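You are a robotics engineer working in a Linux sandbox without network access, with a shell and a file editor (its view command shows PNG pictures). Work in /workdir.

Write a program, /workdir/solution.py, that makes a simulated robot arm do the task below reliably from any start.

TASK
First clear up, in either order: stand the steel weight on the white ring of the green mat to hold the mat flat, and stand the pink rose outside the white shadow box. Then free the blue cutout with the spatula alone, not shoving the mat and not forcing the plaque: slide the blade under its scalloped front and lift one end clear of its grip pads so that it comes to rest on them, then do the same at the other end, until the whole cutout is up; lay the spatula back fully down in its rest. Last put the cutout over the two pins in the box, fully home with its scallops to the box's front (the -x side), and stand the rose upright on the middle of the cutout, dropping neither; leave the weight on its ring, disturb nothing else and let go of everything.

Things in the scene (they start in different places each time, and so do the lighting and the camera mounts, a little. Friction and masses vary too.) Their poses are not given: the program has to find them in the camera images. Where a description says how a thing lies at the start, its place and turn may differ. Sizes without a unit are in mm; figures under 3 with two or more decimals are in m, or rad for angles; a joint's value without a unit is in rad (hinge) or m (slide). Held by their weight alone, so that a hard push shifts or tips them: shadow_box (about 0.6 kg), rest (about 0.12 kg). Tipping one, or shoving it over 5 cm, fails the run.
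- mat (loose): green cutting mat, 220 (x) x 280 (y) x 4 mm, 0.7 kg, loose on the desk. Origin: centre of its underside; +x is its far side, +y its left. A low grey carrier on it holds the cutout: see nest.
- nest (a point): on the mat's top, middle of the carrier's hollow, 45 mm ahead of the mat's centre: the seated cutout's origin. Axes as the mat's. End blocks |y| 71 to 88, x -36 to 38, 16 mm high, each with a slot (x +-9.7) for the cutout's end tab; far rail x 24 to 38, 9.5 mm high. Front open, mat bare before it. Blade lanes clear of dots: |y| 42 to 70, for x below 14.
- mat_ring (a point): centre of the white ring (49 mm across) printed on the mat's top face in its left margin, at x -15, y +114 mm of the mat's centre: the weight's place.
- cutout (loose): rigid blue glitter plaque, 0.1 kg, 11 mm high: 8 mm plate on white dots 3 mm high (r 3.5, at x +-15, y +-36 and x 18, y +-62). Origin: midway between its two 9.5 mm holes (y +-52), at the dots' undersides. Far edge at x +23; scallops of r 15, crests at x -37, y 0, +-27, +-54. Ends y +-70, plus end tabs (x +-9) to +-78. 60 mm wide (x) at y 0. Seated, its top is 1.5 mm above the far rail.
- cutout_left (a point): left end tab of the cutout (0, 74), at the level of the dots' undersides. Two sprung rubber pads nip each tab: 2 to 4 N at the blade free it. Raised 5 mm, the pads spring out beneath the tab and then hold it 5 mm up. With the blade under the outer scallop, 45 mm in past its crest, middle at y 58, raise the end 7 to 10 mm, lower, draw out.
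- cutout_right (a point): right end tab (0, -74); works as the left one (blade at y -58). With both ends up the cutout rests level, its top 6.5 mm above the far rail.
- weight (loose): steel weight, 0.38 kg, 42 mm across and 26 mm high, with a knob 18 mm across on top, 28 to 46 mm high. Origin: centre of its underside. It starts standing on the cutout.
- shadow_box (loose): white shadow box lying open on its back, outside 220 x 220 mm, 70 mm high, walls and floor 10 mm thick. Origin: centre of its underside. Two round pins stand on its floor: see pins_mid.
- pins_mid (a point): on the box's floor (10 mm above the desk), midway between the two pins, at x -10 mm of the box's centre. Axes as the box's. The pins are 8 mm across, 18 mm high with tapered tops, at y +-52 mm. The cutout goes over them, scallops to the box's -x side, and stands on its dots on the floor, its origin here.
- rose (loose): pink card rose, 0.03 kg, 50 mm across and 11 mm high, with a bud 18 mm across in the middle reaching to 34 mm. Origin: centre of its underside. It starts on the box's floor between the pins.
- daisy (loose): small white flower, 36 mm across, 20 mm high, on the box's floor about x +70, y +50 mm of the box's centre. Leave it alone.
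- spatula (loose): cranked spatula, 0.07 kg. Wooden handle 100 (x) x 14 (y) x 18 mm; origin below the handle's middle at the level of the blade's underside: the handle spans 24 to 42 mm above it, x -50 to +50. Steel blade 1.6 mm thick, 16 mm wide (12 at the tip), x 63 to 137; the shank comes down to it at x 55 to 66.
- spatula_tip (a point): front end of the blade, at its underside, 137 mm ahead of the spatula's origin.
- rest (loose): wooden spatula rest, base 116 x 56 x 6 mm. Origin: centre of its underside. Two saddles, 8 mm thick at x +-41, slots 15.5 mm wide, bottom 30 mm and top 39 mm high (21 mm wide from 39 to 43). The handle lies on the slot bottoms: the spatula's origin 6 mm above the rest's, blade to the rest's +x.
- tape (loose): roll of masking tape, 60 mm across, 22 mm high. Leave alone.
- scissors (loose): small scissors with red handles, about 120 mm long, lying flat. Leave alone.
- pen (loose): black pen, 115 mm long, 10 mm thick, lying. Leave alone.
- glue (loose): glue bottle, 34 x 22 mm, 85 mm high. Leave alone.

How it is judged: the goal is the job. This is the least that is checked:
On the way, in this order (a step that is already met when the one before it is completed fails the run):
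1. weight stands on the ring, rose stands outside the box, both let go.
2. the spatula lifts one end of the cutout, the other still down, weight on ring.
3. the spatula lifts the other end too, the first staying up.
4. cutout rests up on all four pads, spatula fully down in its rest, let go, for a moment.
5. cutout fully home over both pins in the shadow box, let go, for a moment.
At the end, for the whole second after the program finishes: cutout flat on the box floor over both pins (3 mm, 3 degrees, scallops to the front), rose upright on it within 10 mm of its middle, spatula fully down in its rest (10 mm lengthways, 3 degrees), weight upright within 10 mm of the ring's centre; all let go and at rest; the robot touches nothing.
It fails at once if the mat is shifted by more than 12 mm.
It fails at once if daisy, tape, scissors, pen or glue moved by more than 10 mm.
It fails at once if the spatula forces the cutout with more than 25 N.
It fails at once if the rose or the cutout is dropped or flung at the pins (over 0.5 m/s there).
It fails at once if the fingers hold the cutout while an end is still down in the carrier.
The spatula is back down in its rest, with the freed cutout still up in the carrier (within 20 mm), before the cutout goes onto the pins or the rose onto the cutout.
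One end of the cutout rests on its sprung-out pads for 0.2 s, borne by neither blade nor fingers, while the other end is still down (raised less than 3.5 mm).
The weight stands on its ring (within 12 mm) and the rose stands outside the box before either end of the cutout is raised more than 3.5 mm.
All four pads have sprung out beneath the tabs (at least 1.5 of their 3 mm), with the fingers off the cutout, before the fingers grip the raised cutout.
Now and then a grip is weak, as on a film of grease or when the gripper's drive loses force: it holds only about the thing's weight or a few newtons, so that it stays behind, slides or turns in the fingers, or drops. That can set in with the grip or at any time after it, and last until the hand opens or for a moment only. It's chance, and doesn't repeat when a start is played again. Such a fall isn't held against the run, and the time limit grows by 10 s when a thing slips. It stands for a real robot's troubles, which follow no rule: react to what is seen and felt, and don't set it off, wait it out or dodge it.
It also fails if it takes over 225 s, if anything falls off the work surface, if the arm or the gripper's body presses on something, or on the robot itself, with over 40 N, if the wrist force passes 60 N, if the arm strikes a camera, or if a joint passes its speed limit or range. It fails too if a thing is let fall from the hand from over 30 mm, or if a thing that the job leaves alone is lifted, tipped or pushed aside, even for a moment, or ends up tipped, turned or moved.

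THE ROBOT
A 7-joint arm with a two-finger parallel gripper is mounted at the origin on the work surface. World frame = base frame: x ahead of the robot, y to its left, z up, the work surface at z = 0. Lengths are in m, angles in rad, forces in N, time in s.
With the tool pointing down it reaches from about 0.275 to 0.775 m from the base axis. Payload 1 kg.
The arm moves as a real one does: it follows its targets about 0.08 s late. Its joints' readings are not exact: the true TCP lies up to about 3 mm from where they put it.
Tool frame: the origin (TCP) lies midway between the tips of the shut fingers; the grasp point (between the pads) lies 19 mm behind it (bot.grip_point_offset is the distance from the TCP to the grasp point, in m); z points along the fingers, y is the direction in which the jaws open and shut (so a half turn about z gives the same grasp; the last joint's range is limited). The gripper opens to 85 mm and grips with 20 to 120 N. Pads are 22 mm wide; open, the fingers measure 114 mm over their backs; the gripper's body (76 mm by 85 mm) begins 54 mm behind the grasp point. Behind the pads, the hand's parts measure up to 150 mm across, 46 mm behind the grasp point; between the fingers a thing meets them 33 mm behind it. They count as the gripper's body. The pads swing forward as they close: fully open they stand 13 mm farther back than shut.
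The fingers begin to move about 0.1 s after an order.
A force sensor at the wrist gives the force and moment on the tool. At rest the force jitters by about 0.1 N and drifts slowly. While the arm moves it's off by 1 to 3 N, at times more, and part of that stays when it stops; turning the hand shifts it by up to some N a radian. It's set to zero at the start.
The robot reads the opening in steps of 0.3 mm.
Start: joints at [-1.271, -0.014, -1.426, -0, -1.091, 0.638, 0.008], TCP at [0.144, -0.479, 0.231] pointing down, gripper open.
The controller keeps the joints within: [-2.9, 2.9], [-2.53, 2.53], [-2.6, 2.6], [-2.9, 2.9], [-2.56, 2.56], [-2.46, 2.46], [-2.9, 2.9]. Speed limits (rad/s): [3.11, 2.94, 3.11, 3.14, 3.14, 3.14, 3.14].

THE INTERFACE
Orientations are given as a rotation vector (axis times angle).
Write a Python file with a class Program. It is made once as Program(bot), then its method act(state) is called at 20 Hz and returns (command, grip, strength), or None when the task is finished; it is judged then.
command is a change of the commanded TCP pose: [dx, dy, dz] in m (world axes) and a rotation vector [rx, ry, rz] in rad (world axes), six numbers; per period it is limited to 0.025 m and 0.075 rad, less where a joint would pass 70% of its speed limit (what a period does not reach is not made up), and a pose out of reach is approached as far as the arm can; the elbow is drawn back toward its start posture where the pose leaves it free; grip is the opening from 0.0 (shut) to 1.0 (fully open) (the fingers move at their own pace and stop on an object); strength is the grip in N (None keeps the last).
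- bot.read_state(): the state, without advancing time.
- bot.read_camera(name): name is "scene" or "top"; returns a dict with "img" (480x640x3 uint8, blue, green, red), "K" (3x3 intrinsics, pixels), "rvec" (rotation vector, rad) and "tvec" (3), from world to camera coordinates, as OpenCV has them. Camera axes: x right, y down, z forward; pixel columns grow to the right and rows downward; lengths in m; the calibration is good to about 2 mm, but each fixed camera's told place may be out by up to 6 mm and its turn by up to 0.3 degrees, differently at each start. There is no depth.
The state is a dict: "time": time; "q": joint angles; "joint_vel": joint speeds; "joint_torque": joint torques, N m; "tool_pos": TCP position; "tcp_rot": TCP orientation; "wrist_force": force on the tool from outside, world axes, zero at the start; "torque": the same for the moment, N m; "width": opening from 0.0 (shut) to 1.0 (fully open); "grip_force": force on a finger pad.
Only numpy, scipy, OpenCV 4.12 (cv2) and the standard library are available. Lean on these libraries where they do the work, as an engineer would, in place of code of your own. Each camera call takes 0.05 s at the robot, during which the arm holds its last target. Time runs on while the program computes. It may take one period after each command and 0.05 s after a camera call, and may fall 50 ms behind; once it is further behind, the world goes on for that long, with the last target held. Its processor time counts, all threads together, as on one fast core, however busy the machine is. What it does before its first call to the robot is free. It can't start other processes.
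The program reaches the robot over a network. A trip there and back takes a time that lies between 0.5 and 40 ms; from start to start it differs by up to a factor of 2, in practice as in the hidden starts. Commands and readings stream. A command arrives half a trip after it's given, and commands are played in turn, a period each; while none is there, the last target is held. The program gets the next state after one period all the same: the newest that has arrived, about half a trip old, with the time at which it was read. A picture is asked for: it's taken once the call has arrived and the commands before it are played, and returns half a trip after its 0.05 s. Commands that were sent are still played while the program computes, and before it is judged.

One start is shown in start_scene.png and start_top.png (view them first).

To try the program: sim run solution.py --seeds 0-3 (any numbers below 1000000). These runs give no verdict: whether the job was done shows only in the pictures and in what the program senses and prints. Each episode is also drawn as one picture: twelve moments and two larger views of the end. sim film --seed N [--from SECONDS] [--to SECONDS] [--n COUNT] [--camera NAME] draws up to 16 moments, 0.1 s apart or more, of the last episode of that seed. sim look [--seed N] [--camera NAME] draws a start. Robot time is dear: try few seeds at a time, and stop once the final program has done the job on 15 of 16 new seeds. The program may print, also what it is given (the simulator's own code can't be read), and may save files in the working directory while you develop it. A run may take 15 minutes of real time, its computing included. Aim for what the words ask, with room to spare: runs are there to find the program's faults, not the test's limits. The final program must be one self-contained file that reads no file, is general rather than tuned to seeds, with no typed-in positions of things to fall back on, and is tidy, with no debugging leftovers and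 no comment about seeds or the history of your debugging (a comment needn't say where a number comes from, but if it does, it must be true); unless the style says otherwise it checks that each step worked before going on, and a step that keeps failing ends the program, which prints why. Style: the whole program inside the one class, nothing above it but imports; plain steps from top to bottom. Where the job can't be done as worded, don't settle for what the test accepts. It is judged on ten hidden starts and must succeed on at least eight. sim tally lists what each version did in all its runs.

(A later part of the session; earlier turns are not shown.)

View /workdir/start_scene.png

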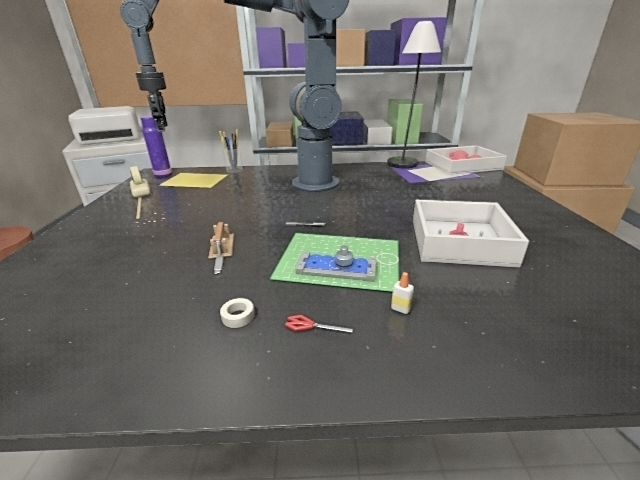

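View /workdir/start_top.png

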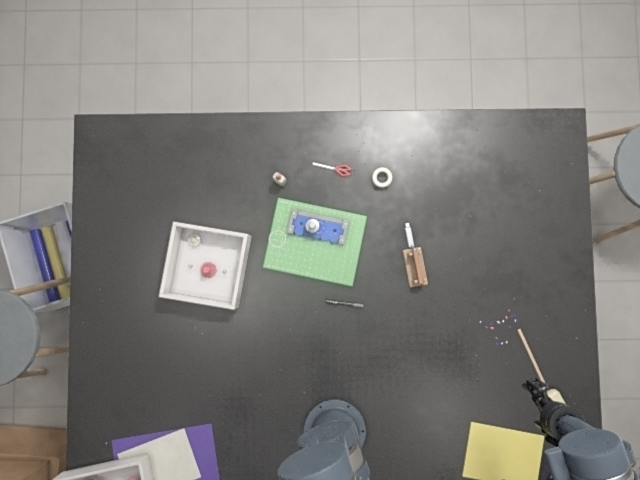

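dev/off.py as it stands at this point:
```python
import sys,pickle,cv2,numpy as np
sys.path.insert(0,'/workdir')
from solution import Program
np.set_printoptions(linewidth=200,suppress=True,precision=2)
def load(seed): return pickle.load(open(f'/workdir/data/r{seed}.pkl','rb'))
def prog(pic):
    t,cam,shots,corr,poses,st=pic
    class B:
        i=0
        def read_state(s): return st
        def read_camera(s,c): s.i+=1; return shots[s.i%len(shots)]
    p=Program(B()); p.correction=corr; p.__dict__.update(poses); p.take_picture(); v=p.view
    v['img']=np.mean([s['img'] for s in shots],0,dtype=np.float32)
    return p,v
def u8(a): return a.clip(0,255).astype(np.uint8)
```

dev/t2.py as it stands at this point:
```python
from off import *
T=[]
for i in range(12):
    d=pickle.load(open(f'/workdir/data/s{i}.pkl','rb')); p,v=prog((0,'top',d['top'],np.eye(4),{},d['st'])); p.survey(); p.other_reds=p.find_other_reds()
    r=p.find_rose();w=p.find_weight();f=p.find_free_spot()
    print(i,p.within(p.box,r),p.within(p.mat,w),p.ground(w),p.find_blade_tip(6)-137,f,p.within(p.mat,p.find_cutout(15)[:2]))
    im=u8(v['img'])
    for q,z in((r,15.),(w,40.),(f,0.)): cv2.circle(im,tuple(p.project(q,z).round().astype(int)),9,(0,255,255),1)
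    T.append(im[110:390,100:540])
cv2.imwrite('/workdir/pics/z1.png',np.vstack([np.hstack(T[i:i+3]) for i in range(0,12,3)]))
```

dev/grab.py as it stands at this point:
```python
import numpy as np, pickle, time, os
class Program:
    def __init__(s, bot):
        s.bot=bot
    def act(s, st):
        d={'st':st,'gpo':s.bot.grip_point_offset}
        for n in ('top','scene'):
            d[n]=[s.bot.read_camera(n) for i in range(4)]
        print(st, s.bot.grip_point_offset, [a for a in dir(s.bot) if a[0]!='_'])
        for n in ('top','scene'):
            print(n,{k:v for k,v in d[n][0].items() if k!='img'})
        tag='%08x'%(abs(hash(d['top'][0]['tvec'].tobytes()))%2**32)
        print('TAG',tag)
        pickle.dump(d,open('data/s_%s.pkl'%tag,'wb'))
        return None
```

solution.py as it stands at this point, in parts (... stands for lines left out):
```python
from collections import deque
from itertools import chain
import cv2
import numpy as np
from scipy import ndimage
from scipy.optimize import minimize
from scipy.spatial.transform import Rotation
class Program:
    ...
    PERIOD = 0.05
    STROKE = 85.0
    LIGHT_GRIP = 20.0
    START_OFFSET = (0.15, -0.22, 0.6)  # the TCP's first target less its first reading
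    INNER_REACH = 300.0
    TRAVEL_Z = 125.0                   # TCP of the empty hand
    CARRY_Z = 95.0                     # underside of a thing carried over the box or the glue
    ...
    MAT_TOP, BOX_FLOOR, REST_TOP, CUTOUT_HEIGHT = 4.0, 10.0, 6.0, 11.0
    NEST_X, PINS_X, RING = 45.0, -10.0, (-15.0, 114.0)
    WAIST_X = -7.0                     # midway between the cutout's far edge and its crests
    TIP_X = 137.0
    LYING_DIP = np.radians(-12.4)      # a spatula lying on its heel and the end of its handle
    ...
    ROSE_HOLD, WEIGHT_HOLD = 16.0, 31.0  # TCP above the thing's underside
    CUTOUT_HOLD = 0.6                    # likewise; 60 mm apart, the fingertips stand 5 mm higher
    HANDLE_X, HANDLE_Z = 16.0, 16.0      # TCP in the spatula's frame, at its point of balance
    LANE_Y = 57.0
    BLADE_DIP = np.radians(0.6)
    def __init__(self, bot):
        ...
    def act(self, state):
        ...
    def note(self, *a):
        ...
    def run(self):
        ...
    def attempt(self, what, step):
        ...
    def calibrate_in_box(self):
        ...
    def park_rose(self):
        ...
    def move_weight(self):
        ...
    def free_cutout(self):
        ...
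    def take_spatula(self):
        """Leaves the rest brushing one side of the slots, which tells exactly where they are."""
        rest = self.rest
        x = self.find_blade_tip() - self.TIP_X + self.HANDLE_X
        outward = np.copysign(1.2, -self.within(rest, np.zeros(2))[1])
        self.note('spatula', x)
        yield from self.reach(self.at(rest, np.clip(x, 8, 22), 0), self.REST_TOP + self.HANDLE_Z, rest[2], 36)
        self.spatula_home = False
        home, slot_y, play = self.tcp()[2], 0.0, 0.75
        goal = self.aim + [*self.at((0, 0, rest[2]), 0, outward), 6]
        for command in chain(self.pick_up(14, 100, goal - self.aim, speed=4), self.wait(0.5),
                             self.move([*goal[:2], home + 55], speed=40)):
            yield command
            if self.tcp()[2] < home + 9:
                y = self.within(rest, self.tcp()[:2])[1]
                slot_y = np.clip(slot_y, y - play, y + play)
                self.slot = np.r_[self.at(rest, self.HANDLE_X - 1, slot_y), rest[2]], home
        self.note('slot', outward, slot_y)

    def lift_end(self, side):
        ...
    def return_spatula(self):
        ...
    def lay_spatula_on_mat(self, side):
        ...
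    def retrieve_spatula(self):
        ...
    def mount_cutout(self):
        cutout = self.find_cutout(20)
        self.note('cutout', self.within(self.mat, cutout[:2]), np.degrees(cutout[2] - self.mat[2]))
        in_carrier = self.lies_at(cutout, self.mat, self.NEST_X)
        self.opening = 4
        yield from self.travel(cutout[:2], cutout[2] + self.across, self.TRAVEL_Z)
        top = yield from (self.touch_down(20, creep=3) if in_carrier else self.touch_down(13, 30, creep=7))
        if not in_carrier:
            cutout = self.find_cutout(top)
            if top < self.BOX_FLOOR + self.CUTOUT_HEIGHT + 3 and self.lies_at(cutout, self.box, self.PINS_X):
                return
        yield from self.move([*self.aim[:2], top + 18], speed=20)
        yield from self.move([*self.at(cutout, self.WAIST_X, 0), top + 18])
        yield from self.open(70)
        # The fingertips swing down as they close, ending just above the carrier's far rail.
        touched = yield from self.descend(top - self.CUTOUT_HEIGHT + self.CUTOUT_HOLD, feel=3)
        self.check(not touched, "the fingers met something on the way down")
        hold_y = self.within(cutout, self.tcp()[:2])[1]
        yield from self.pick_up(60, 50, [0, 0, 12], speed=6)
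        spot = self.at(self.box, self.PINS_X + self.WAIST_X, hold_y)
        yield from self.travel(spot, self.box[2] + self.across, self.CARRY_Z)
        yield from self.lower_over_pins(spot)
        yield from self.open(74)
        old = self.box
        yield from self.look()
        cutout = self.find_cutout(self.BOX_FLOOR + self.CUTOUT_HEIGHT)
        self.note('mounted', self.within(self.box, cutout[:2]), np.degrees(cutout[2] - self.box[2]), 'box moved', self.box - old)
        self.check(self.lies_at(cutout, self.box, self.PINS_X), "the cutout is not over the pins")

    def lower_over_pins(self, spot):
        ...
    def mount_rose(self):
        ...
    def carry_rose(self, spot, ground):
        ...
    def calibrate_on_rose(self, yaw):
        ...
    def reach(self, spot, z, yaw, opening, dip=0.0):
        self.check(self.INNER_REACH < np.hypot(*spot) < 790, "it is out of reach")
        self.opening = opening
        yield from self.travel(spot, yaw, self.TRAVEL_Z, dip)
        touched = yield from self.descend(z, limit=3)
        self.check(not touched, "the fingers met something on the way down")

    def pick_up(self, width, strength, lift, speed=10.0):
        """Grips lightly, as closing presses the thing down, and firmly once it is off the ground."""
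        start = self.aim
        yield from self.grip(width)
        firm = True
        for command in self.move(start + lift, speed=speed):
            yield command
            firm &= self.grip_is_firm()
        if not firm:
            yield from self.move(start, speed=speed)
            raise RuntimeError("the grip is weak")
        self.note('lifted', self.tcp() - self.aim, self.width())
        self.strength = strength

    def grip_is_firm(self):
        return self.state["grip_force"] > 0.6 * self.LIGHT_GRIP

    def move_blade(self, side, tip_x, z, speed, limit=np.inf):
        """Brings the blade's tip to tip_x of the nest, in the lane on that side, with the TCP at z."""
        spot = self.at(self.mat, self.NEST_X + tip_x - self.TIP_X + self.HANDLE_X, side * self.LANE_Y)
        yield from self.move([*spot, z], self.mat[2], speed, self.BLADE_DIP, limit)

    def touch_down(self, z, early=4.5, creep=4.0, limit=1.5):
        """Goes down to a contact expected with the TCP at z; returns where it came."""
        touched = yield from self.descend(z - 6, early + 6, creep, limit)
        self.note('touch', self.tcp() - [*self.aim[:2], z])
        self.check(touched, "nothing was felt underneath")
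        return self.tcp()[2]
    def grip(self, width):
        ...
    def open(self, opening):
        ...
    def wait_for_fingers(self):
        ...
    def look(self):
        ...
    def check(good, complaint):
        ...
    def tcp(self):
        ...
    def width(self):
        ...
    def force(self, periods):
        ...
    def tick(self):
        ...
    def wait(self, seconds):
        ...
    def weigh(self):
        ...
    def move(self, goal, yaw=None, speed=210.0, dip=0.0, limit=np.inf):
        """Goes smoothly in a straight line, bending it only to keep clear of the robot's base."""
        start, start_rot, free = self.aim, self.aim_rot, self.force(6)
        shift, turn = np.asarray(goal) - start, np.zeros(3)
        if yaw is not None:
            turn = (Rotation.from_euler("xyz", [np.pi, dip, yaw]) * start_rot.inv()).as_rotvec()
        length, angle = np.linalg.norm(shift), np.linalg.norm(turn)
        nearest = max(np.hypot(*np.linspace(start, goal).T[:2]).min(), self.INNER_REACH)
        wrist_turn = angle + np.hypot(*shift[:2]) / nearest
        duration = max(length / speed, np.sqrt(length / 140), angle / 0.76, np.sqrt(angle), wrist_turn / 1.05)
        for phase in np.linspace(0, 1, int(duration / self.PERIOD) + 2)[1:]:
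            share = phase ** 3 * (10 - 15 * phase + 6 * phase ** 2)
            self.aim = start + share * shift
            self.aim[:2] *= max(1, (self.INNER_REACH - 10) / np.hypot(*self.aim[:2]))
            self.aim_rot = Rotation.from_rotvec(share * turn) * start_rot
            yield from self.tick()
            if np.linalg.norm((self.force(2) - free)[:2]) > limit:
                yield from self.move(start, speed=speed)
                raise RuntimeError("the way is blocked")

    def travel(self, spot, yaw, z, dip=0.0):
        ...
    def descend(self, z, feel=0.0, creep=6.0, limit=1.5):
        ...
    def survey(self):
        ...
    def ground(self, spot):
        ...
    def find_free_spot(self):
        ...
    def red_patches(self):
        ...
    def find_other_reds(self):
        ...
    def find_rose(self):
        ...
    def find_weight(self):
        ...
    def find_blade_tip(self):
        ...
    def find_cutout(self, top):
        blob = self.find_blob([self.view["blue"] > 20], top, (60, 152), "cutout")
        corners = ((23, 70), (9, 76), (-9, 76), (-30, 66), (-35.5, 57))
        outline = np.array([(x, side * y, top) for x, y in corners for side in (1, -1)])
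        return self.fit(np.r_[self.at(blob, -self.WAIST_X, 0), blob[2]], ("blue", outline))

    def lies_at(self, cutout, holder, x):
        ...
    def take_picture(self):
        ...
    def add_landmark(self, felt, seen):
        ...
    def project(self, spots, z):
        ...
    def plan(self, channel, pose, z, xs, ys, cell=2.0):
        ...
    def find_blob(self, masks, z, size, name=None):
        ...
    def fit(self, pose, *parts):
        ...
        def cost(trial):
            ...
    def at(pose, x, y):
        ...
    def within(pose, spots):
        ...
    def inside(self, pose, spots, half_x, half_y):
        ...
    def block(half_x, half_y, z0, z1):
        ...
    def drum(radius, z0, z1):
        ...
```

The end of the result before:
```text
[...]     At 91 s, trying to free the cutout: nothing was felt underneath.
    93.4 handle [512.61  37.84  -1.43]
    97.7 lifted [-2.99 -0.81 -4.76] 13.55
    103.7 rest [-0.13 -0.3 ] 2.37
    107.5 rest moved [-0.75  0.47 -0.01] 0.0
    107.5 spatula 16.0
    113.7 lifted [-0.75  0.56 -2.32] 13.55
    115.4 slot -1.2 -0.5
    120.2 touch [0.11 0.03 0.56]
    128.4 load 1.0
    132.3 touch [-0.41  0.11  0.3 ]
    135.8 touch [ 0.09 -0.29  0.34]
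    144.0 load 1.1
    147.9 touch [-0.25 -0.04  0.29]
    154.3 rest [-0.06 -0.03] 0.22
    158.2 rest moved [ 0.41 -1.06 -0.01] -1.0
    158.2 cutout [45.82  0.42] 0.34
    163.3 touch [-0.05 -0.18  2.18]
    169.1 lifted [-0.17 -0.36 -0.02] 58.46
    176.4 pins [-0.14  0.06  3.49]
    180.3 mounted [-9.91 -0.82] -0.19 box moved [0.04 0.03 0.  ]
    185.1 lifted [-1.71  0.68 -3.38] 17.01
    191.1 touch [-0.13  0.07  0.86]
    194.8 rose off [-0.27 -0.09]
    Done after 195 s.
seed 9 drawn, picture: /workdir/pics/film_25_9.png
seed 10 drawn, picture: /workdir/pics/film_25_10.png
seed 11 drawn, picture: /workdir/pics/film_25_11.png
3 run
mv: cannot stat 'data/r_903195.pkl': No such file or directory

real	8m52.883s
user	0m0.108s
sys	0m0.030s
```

```bash
cd /workdir; sim film --seed 9 --from 141 --to 143.6 --n 6
```

View /workdir/pics/film_25_9.png

View /workdir/pics/film_25_10.png

```text
picture: /workdir/pics/part_1_9.png
```

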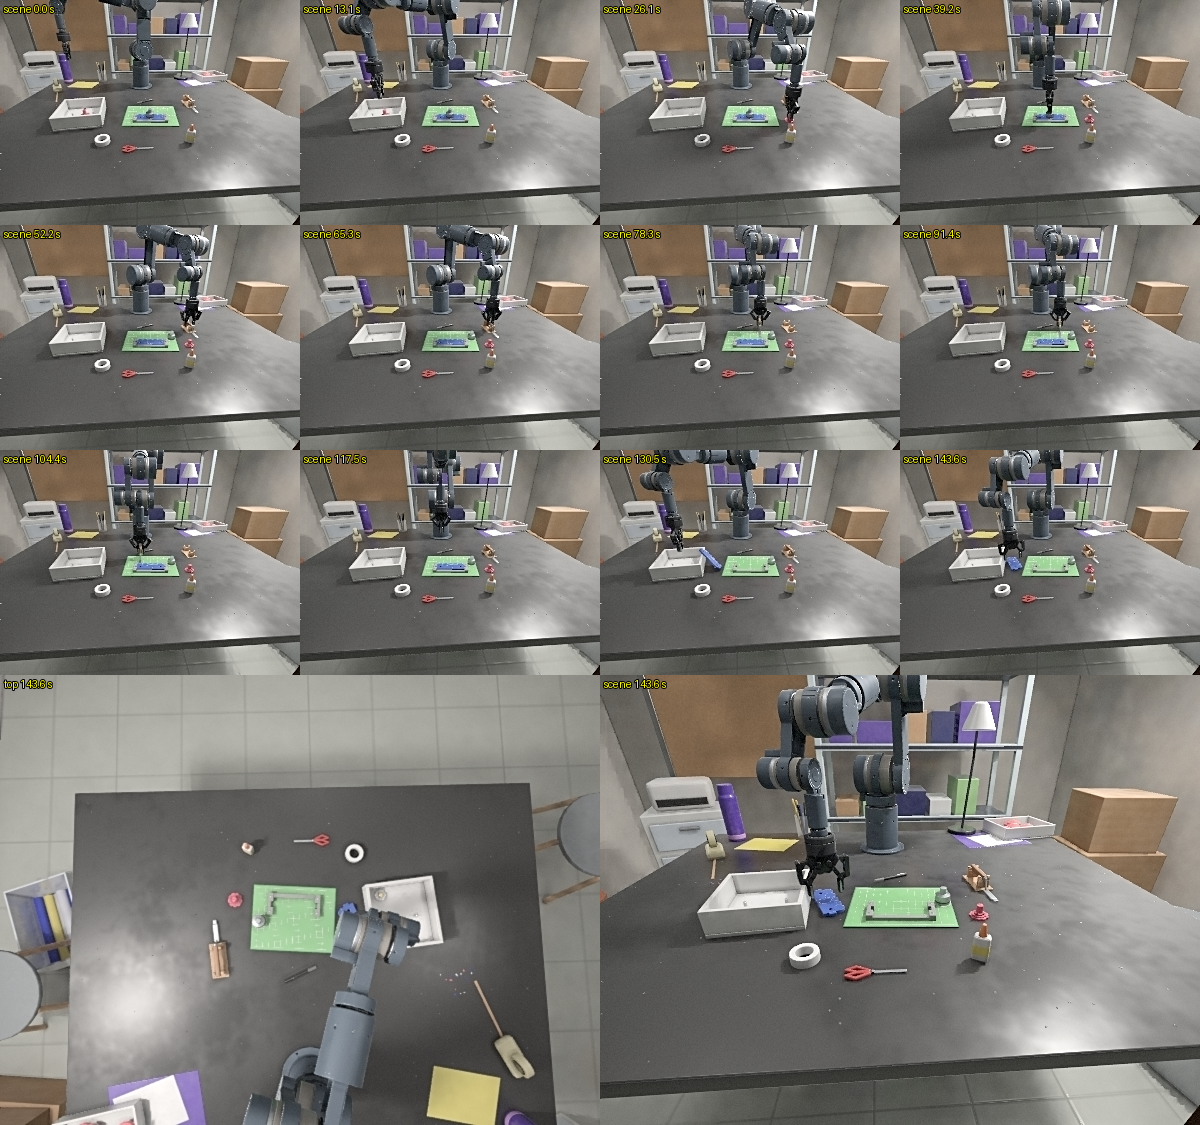

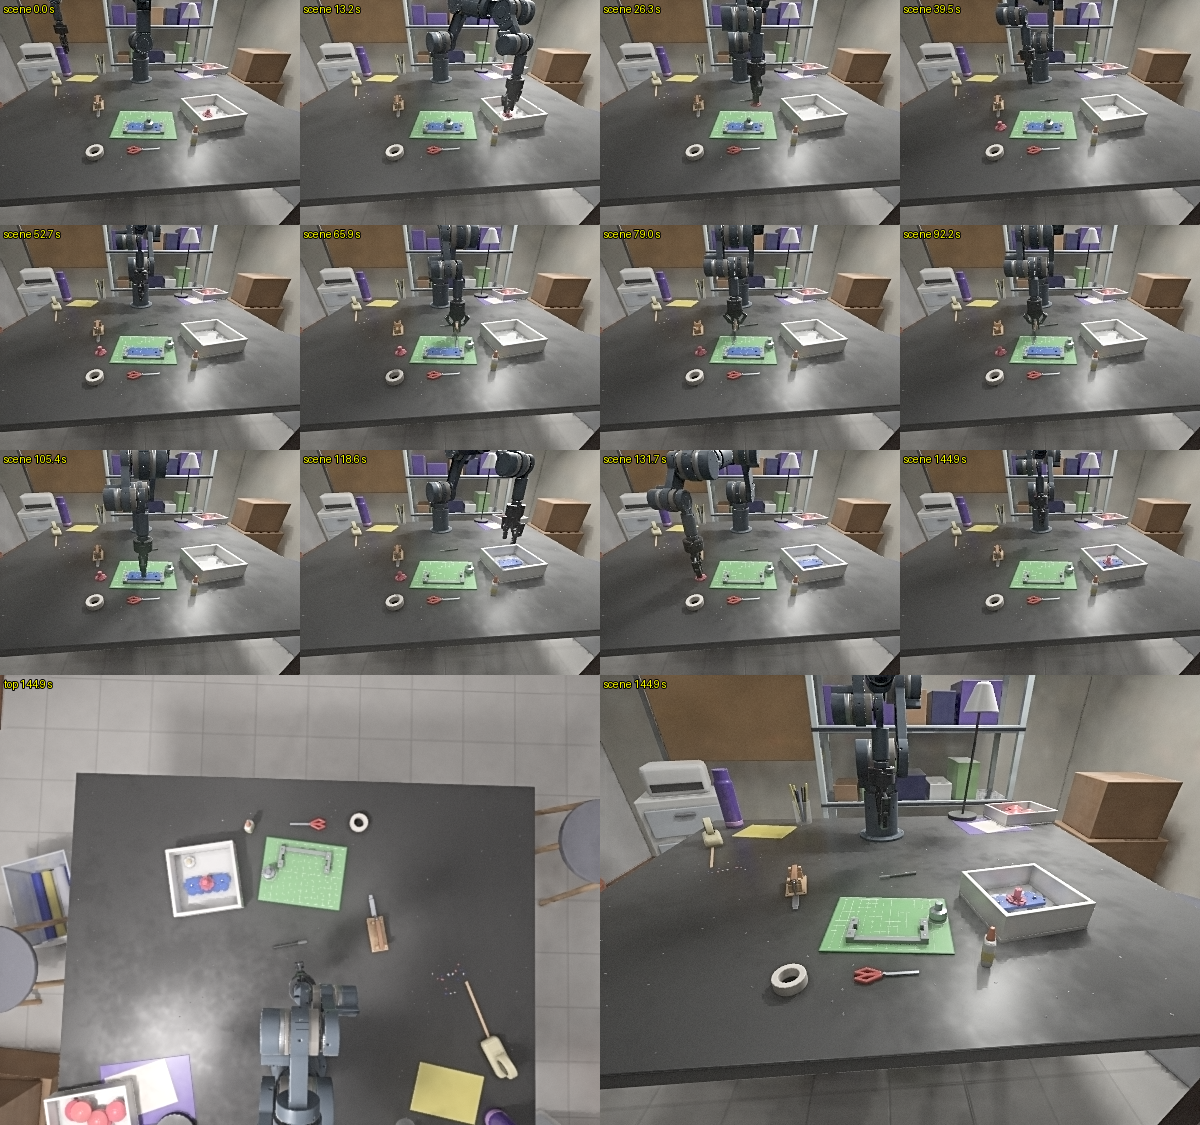

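```bash
cd /workdir; cat > /tmp/ed.py <<'E'
s=open('solution.py').read()
def rep(a,b):
    global s
    assert s.count(a)==1,(a,s.count(a)); s=s.replace(a,b)
a=s.index('    def pick_up'); b=s.index('    def grip_is_firm')
s=s[:a]+'''    def pick_up(self, width, strength, lift, speed=10.0):
        """Grips lightly, as closing presses the thing down, and firmly once it is off the ground.

        If the grip is felt to weaken meanwhile, the thing is put back and gripped anew.
        """
        start, opening = self.aim, self.opening
        for _ in range(4):
            yield from self.grip(width)
            firm = True
            for command in self.move(start + lift, speed=speed):
                yield command
                firm &= self.grip_is_firm()
            if firm:
                self.strength = strength
                return
            print(f"At {self.state['time']:.0f} s the grip was weak; gripping anew.")
            yield from self.descend(start[2], feel=np.inf)
            yield from self.open(opening)
            yield from self.move(start + [0, 0, 20], speed=25)
            yield from self.descend(start[2], feel=2, limit=3)
        raise RuntimeError("the grip stays weak")

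'''+s[b:]
rep('''        hold_y = self.within(cutout, self.tcp()[:2])[1]\n''','')
rep('self.WAIST_X, hold_y)','self.WAIST_X, 0)')
rep('[0, 0, 12], speed=6','[0, 0, 6], speed=4')
rep('''        self.opening = 4
''','''        hand = self.at(cutout, *np.meshgrid(self.WAIST_X + np.linspace(-72, 72, 7), (-18, 18)))
        self.check(self.inside(self.box, hand, 100, 100).all() or not self.inside(self.box, hand, 110, 110).any(),
                   "the cutout lies too near a wall of the box to be gripped")
        self.opening = 4
''')
rep('wrist_turn = angle + np.hypot(*shift[:2]) / nearest','wrist_turn = angle + 5 * np.hypot(*turn[:2]) + np.hypot(*shift[:2]) / nearest')
rep('''        goal = self.aim + [*self.at((0, 0, rest[2]), 0, outward), 6]
        for command in chain(self.pick_up(14, 100, goal - self.aim, speed=4), self.wait(0.5),
                             self.move([*goal[:2], home + 55], speed=40)):
''','''        aside = self.at((0, 0, rest[2]), 0, outward)
        for command in chain(self.pick_up(14, 100, [*aside, 6], speed=4), self.wait(0.5),
                             self.move(self.aim + [*aside, 55], speed=40)):
''')
open('solution.py','w').write(s)
E
python3 /tmp/ed.py
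sed -i "s/for n in ('top','scene'):/for n in ('top',):/; s/range(4)/range(3)/" dev/grab.py
sim run dev/grab.py --seeds 12-47 > /tmp/o.txt; i=12; for t in $(grep TAG /tmp/o.txt | awk '{print $2}'); do mv data/s_$t.pkl data/s$i.pkl; i=$((i+1)); done
cat > dev/t2.py <<'E'
from off import *
T=[];B=[]
for i in range(12,48):
    d=pickle.load(open(f'/workdir/data/s{i}.pkl','rb')); p,v=prog((0,'top',d['top'],np.eye(4),{},d['st'])); im=u8(v['img'])
    try:
        p.survey(); p.other_reds=p.find_other_reds()
        r=p.find_rose();w=p.find_weight();f=p.find_free_spot()
        print(i,p.within(p.box,r),p.within(p.mat,w),p.ground(w),p.find_blade_tip()-137,f,p.within(p.mat,p.find_cutout(15)[:2]),'r',np.hypot(*p.at(p.mat,-148,57)).round(),np.hypot(*p.at(p.mat,-148,-57)).round(),np.hypot(*r).round(),np.hypot(*w).round())
        for q,z in((r,15.),(w,40.),(f,0.)): cv2.circle(im,tuple(p.project(q,z).round().astype(int)),9,(0,255,255),1)
        b,_=p.plan('img',p.box,70,(-125,125),(-125,125),1); b=u8(b); cv2.rectangle(b,(20,20),(230,230),(0,0,255),1); B.append(b[::-1,::-1])
    except RuntimeError as e: print(i,e); B.append(np.zeros((251,251,3),np.uint8))
    T.append(cv2.resize(im[110:390,100:540],None,fx=.65,fy=.65,interpolation=cv2.INTER_AREA))
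g=lambda T:np.vstack([np.hstack(T[i:i+6]) for i in range(0,36,6)])
cv2.imwrite('/workdir/pics/z1.png',g(T));cv2.imwrite('/workdir/pics/z2.png',g(B))
E
python3 dev/t2.py
```

View /workdir/pics/z1.png

View /workdir/pics/z2.png

```text
12 [-5.98  8.6 ] [46.72 15.61] 15.0 -2.5 [396. 256.] [45.27 -0.06] r 413.0 413.0 637.0 604.0
13 [-7.49 10.58] [48.06 20.46] 15.0 -2.0 [656. 248.] [45.61  0.27] r 485.0 440.0 486.0 650.0
14 [-6.22  0.39] [43.3   3.28] 15.0 -2.0 [ 564. -208.] [45.21 -0.19] r 383.0 408.0 521.0 579.0
15 [-6.75 -1.03] [42.95 20.45] 15.0 2.0 [ 668. -200.] [44.9  -0.01] r 511.0 519.0 709.0 701.0
16 cannot see the rose
17 [-10.52   1.17] [ 45.43 -21.87] 15.0 2.5 [ 524. -200.] [45.63 -0.05] r 474.0 429.0 701.0 625.0
18 [-9.55  5.45] [ 43.17 -15.79] 15.0 1.0 [ 528. -248.] [44.99 -0.25] r 375.0 392.0 703.0 571.0
19 [-13.22   4.74] [41.96 18.26] 15.0 0.5 [ 424. -196.] [45.18 -0.08] r 474.0 412.0 655.0 616.0
20 [-9.3   1.34] [44.72 -1.88] 15.0 -2.0 [628. 184.] [45.85  0.38] r 391.0 355.0 596.0 554.0
21 [-8.16 -0.06] [47.03  7.42] 15.0 -2.0 [640. 164.] [45.08 -0.26] r 456.0 472.0 577.0 654.0
22 [-12.    -8.68] [40.93  2.75] 15.0 0.0 [ 676. -104.] [45.58  0.14] r 503.0 506.0 651.0 690.0
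23 [-8.42  1.58] [45.84 -1.2 ] 15.0 1.0 [676. 116.] [44.91 -0.14] r 508.0 497.0 628.0 693.0
24 [-10.45   5.4 ] [44.93 13.98] 15.0 -0.5 [572. 144.] [45.28  0.17] r 443.0 474.0 536.0 641.0
25 cannot see the cutout
26 [-7.02  4.32] [ 43.08 -14.  ] 15.0 -2.0 [ 612. -288.] [45.06  0.01] r 447.0 437.0 703.0 628.0
27 [-6.95 -9.24] [41.28 19.73] 15.0 -3.5 [488. 264.] [45.11  0.2 ] r 420.0 442.0 610.0 611.0
28 [-11.09  -4.88] [43.36 12.5 ] 15.0 2.5 [640. 160.] [45.36  0.09] r 456.0 403.0 603.0 607.0
29 [-11.11  -0.02] [ 39.5  -11.56] 15.0 -2.5 [ 500. -244.] [45.28 -0.21] r 396.0 384.0 524.0 572.0
30 [-8.42 -8.66] [42.62  4.43] 15.0 -1.5 [516. 172.] [45.32  0.01] r 345.0 315.0 642.0 512.0
31 [-9.72  2.35] [45.73 -7.8 ] 15.0 2.5 [ 632. -236.] [44.94  0.36] r 474.0 489.0 713.0 671.0
32 [-5.9  -8.19] [46.66 -2.48] 15.0 0.5 [ 512. -112.] [45.53  0.47] r 402.0 370.0 600.0 571.0
33 [-14.61   8.22] [41.95  0.51] 15.0 2.0 [ 428. -256.] [45.83 -0.25] r 393.0 404.0 645.0 584.0
34 [-11.16   3.28] [43.4  20.35] 15.0 -3.5 [ 472. -240.] [45.06  0.03] r 418.0 405.0 576.0 600.0
35 [-13.01  -2.16] [45.82 18.1 ] 15.0 -0.5 [ 584. -380.] [45.01  0.37] r 492.0 484.0 617.0 679.0
36 [-8.62 -8.99] [ 41.98 -15.2 ] 15.0 -3.5 [628. 168.] [45.45 -0.1 ] r 516.0 482.0 621.0 677.0
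37 [-9.31 -0.85] [ 40.75 -17.4 ] 15.0 -2.5 [656. 108.] [45.38 -0.27] r 494.0 489.0 670.0 677.0
38 [-8.37  2.34] [42.12 -0.67] 15.0 -2.0 [ 628. -184.] [44.92  0.13] r 499.0 488.0 562.0 680.0
39 [-11.53  -5.75] [46.53  7.87] 15.0 0.0 [ 584. -120.] [45.24  0.22] r 437.0 426.0 640.0 623.0
40 [-11.33   0.97] [44.59  8.79] 15.0 -2.5 [404. 268.] [45.39  0.07] r 425.0 410.0 642.0 606.0
41 [-9.15  6.55] [43.02  5.12] 15.0 -2.0 [484. 188.] [45.77 -0.06] r 375.0 415.0 539.0 573.0
42 [-11.01   8.89] [40.83 -2.25] 15.0 2.5 [ 632. -232.] [44.95  0.03] r 498.0 514.0 653.0 690.0
43 [-6.91  1.57] [43.88 -3.08] 15.0 0.0 [ 500. -132.] [45.8   0.06] r 304.0 323.0 686.0 499.0
44 [-7.08 -7.67] [44.73  4.34] 15.0 1.0 [432. 208.] [45.03  0.14] r 458.0 462.0 690.0 649.0
45 [-12.94   3.54] [42.81  6.81] 15.0 0.0 [ 588. -136.] [45.84  0.06] r 384.0 410.0 635.0 580.0
46 [-7.06 -9.68] [43.39 10.46] 15.0 3.0 [616. 204.] [45.04  0.15] r 481.0 489.0 617.0 673.0
47 [-13.36   1.92] [ 43.08 -14.4 ] 15.0 2.5 [660. 152.] [45.03 -0.04] r 479.0 443.0 623.0 639.0
```

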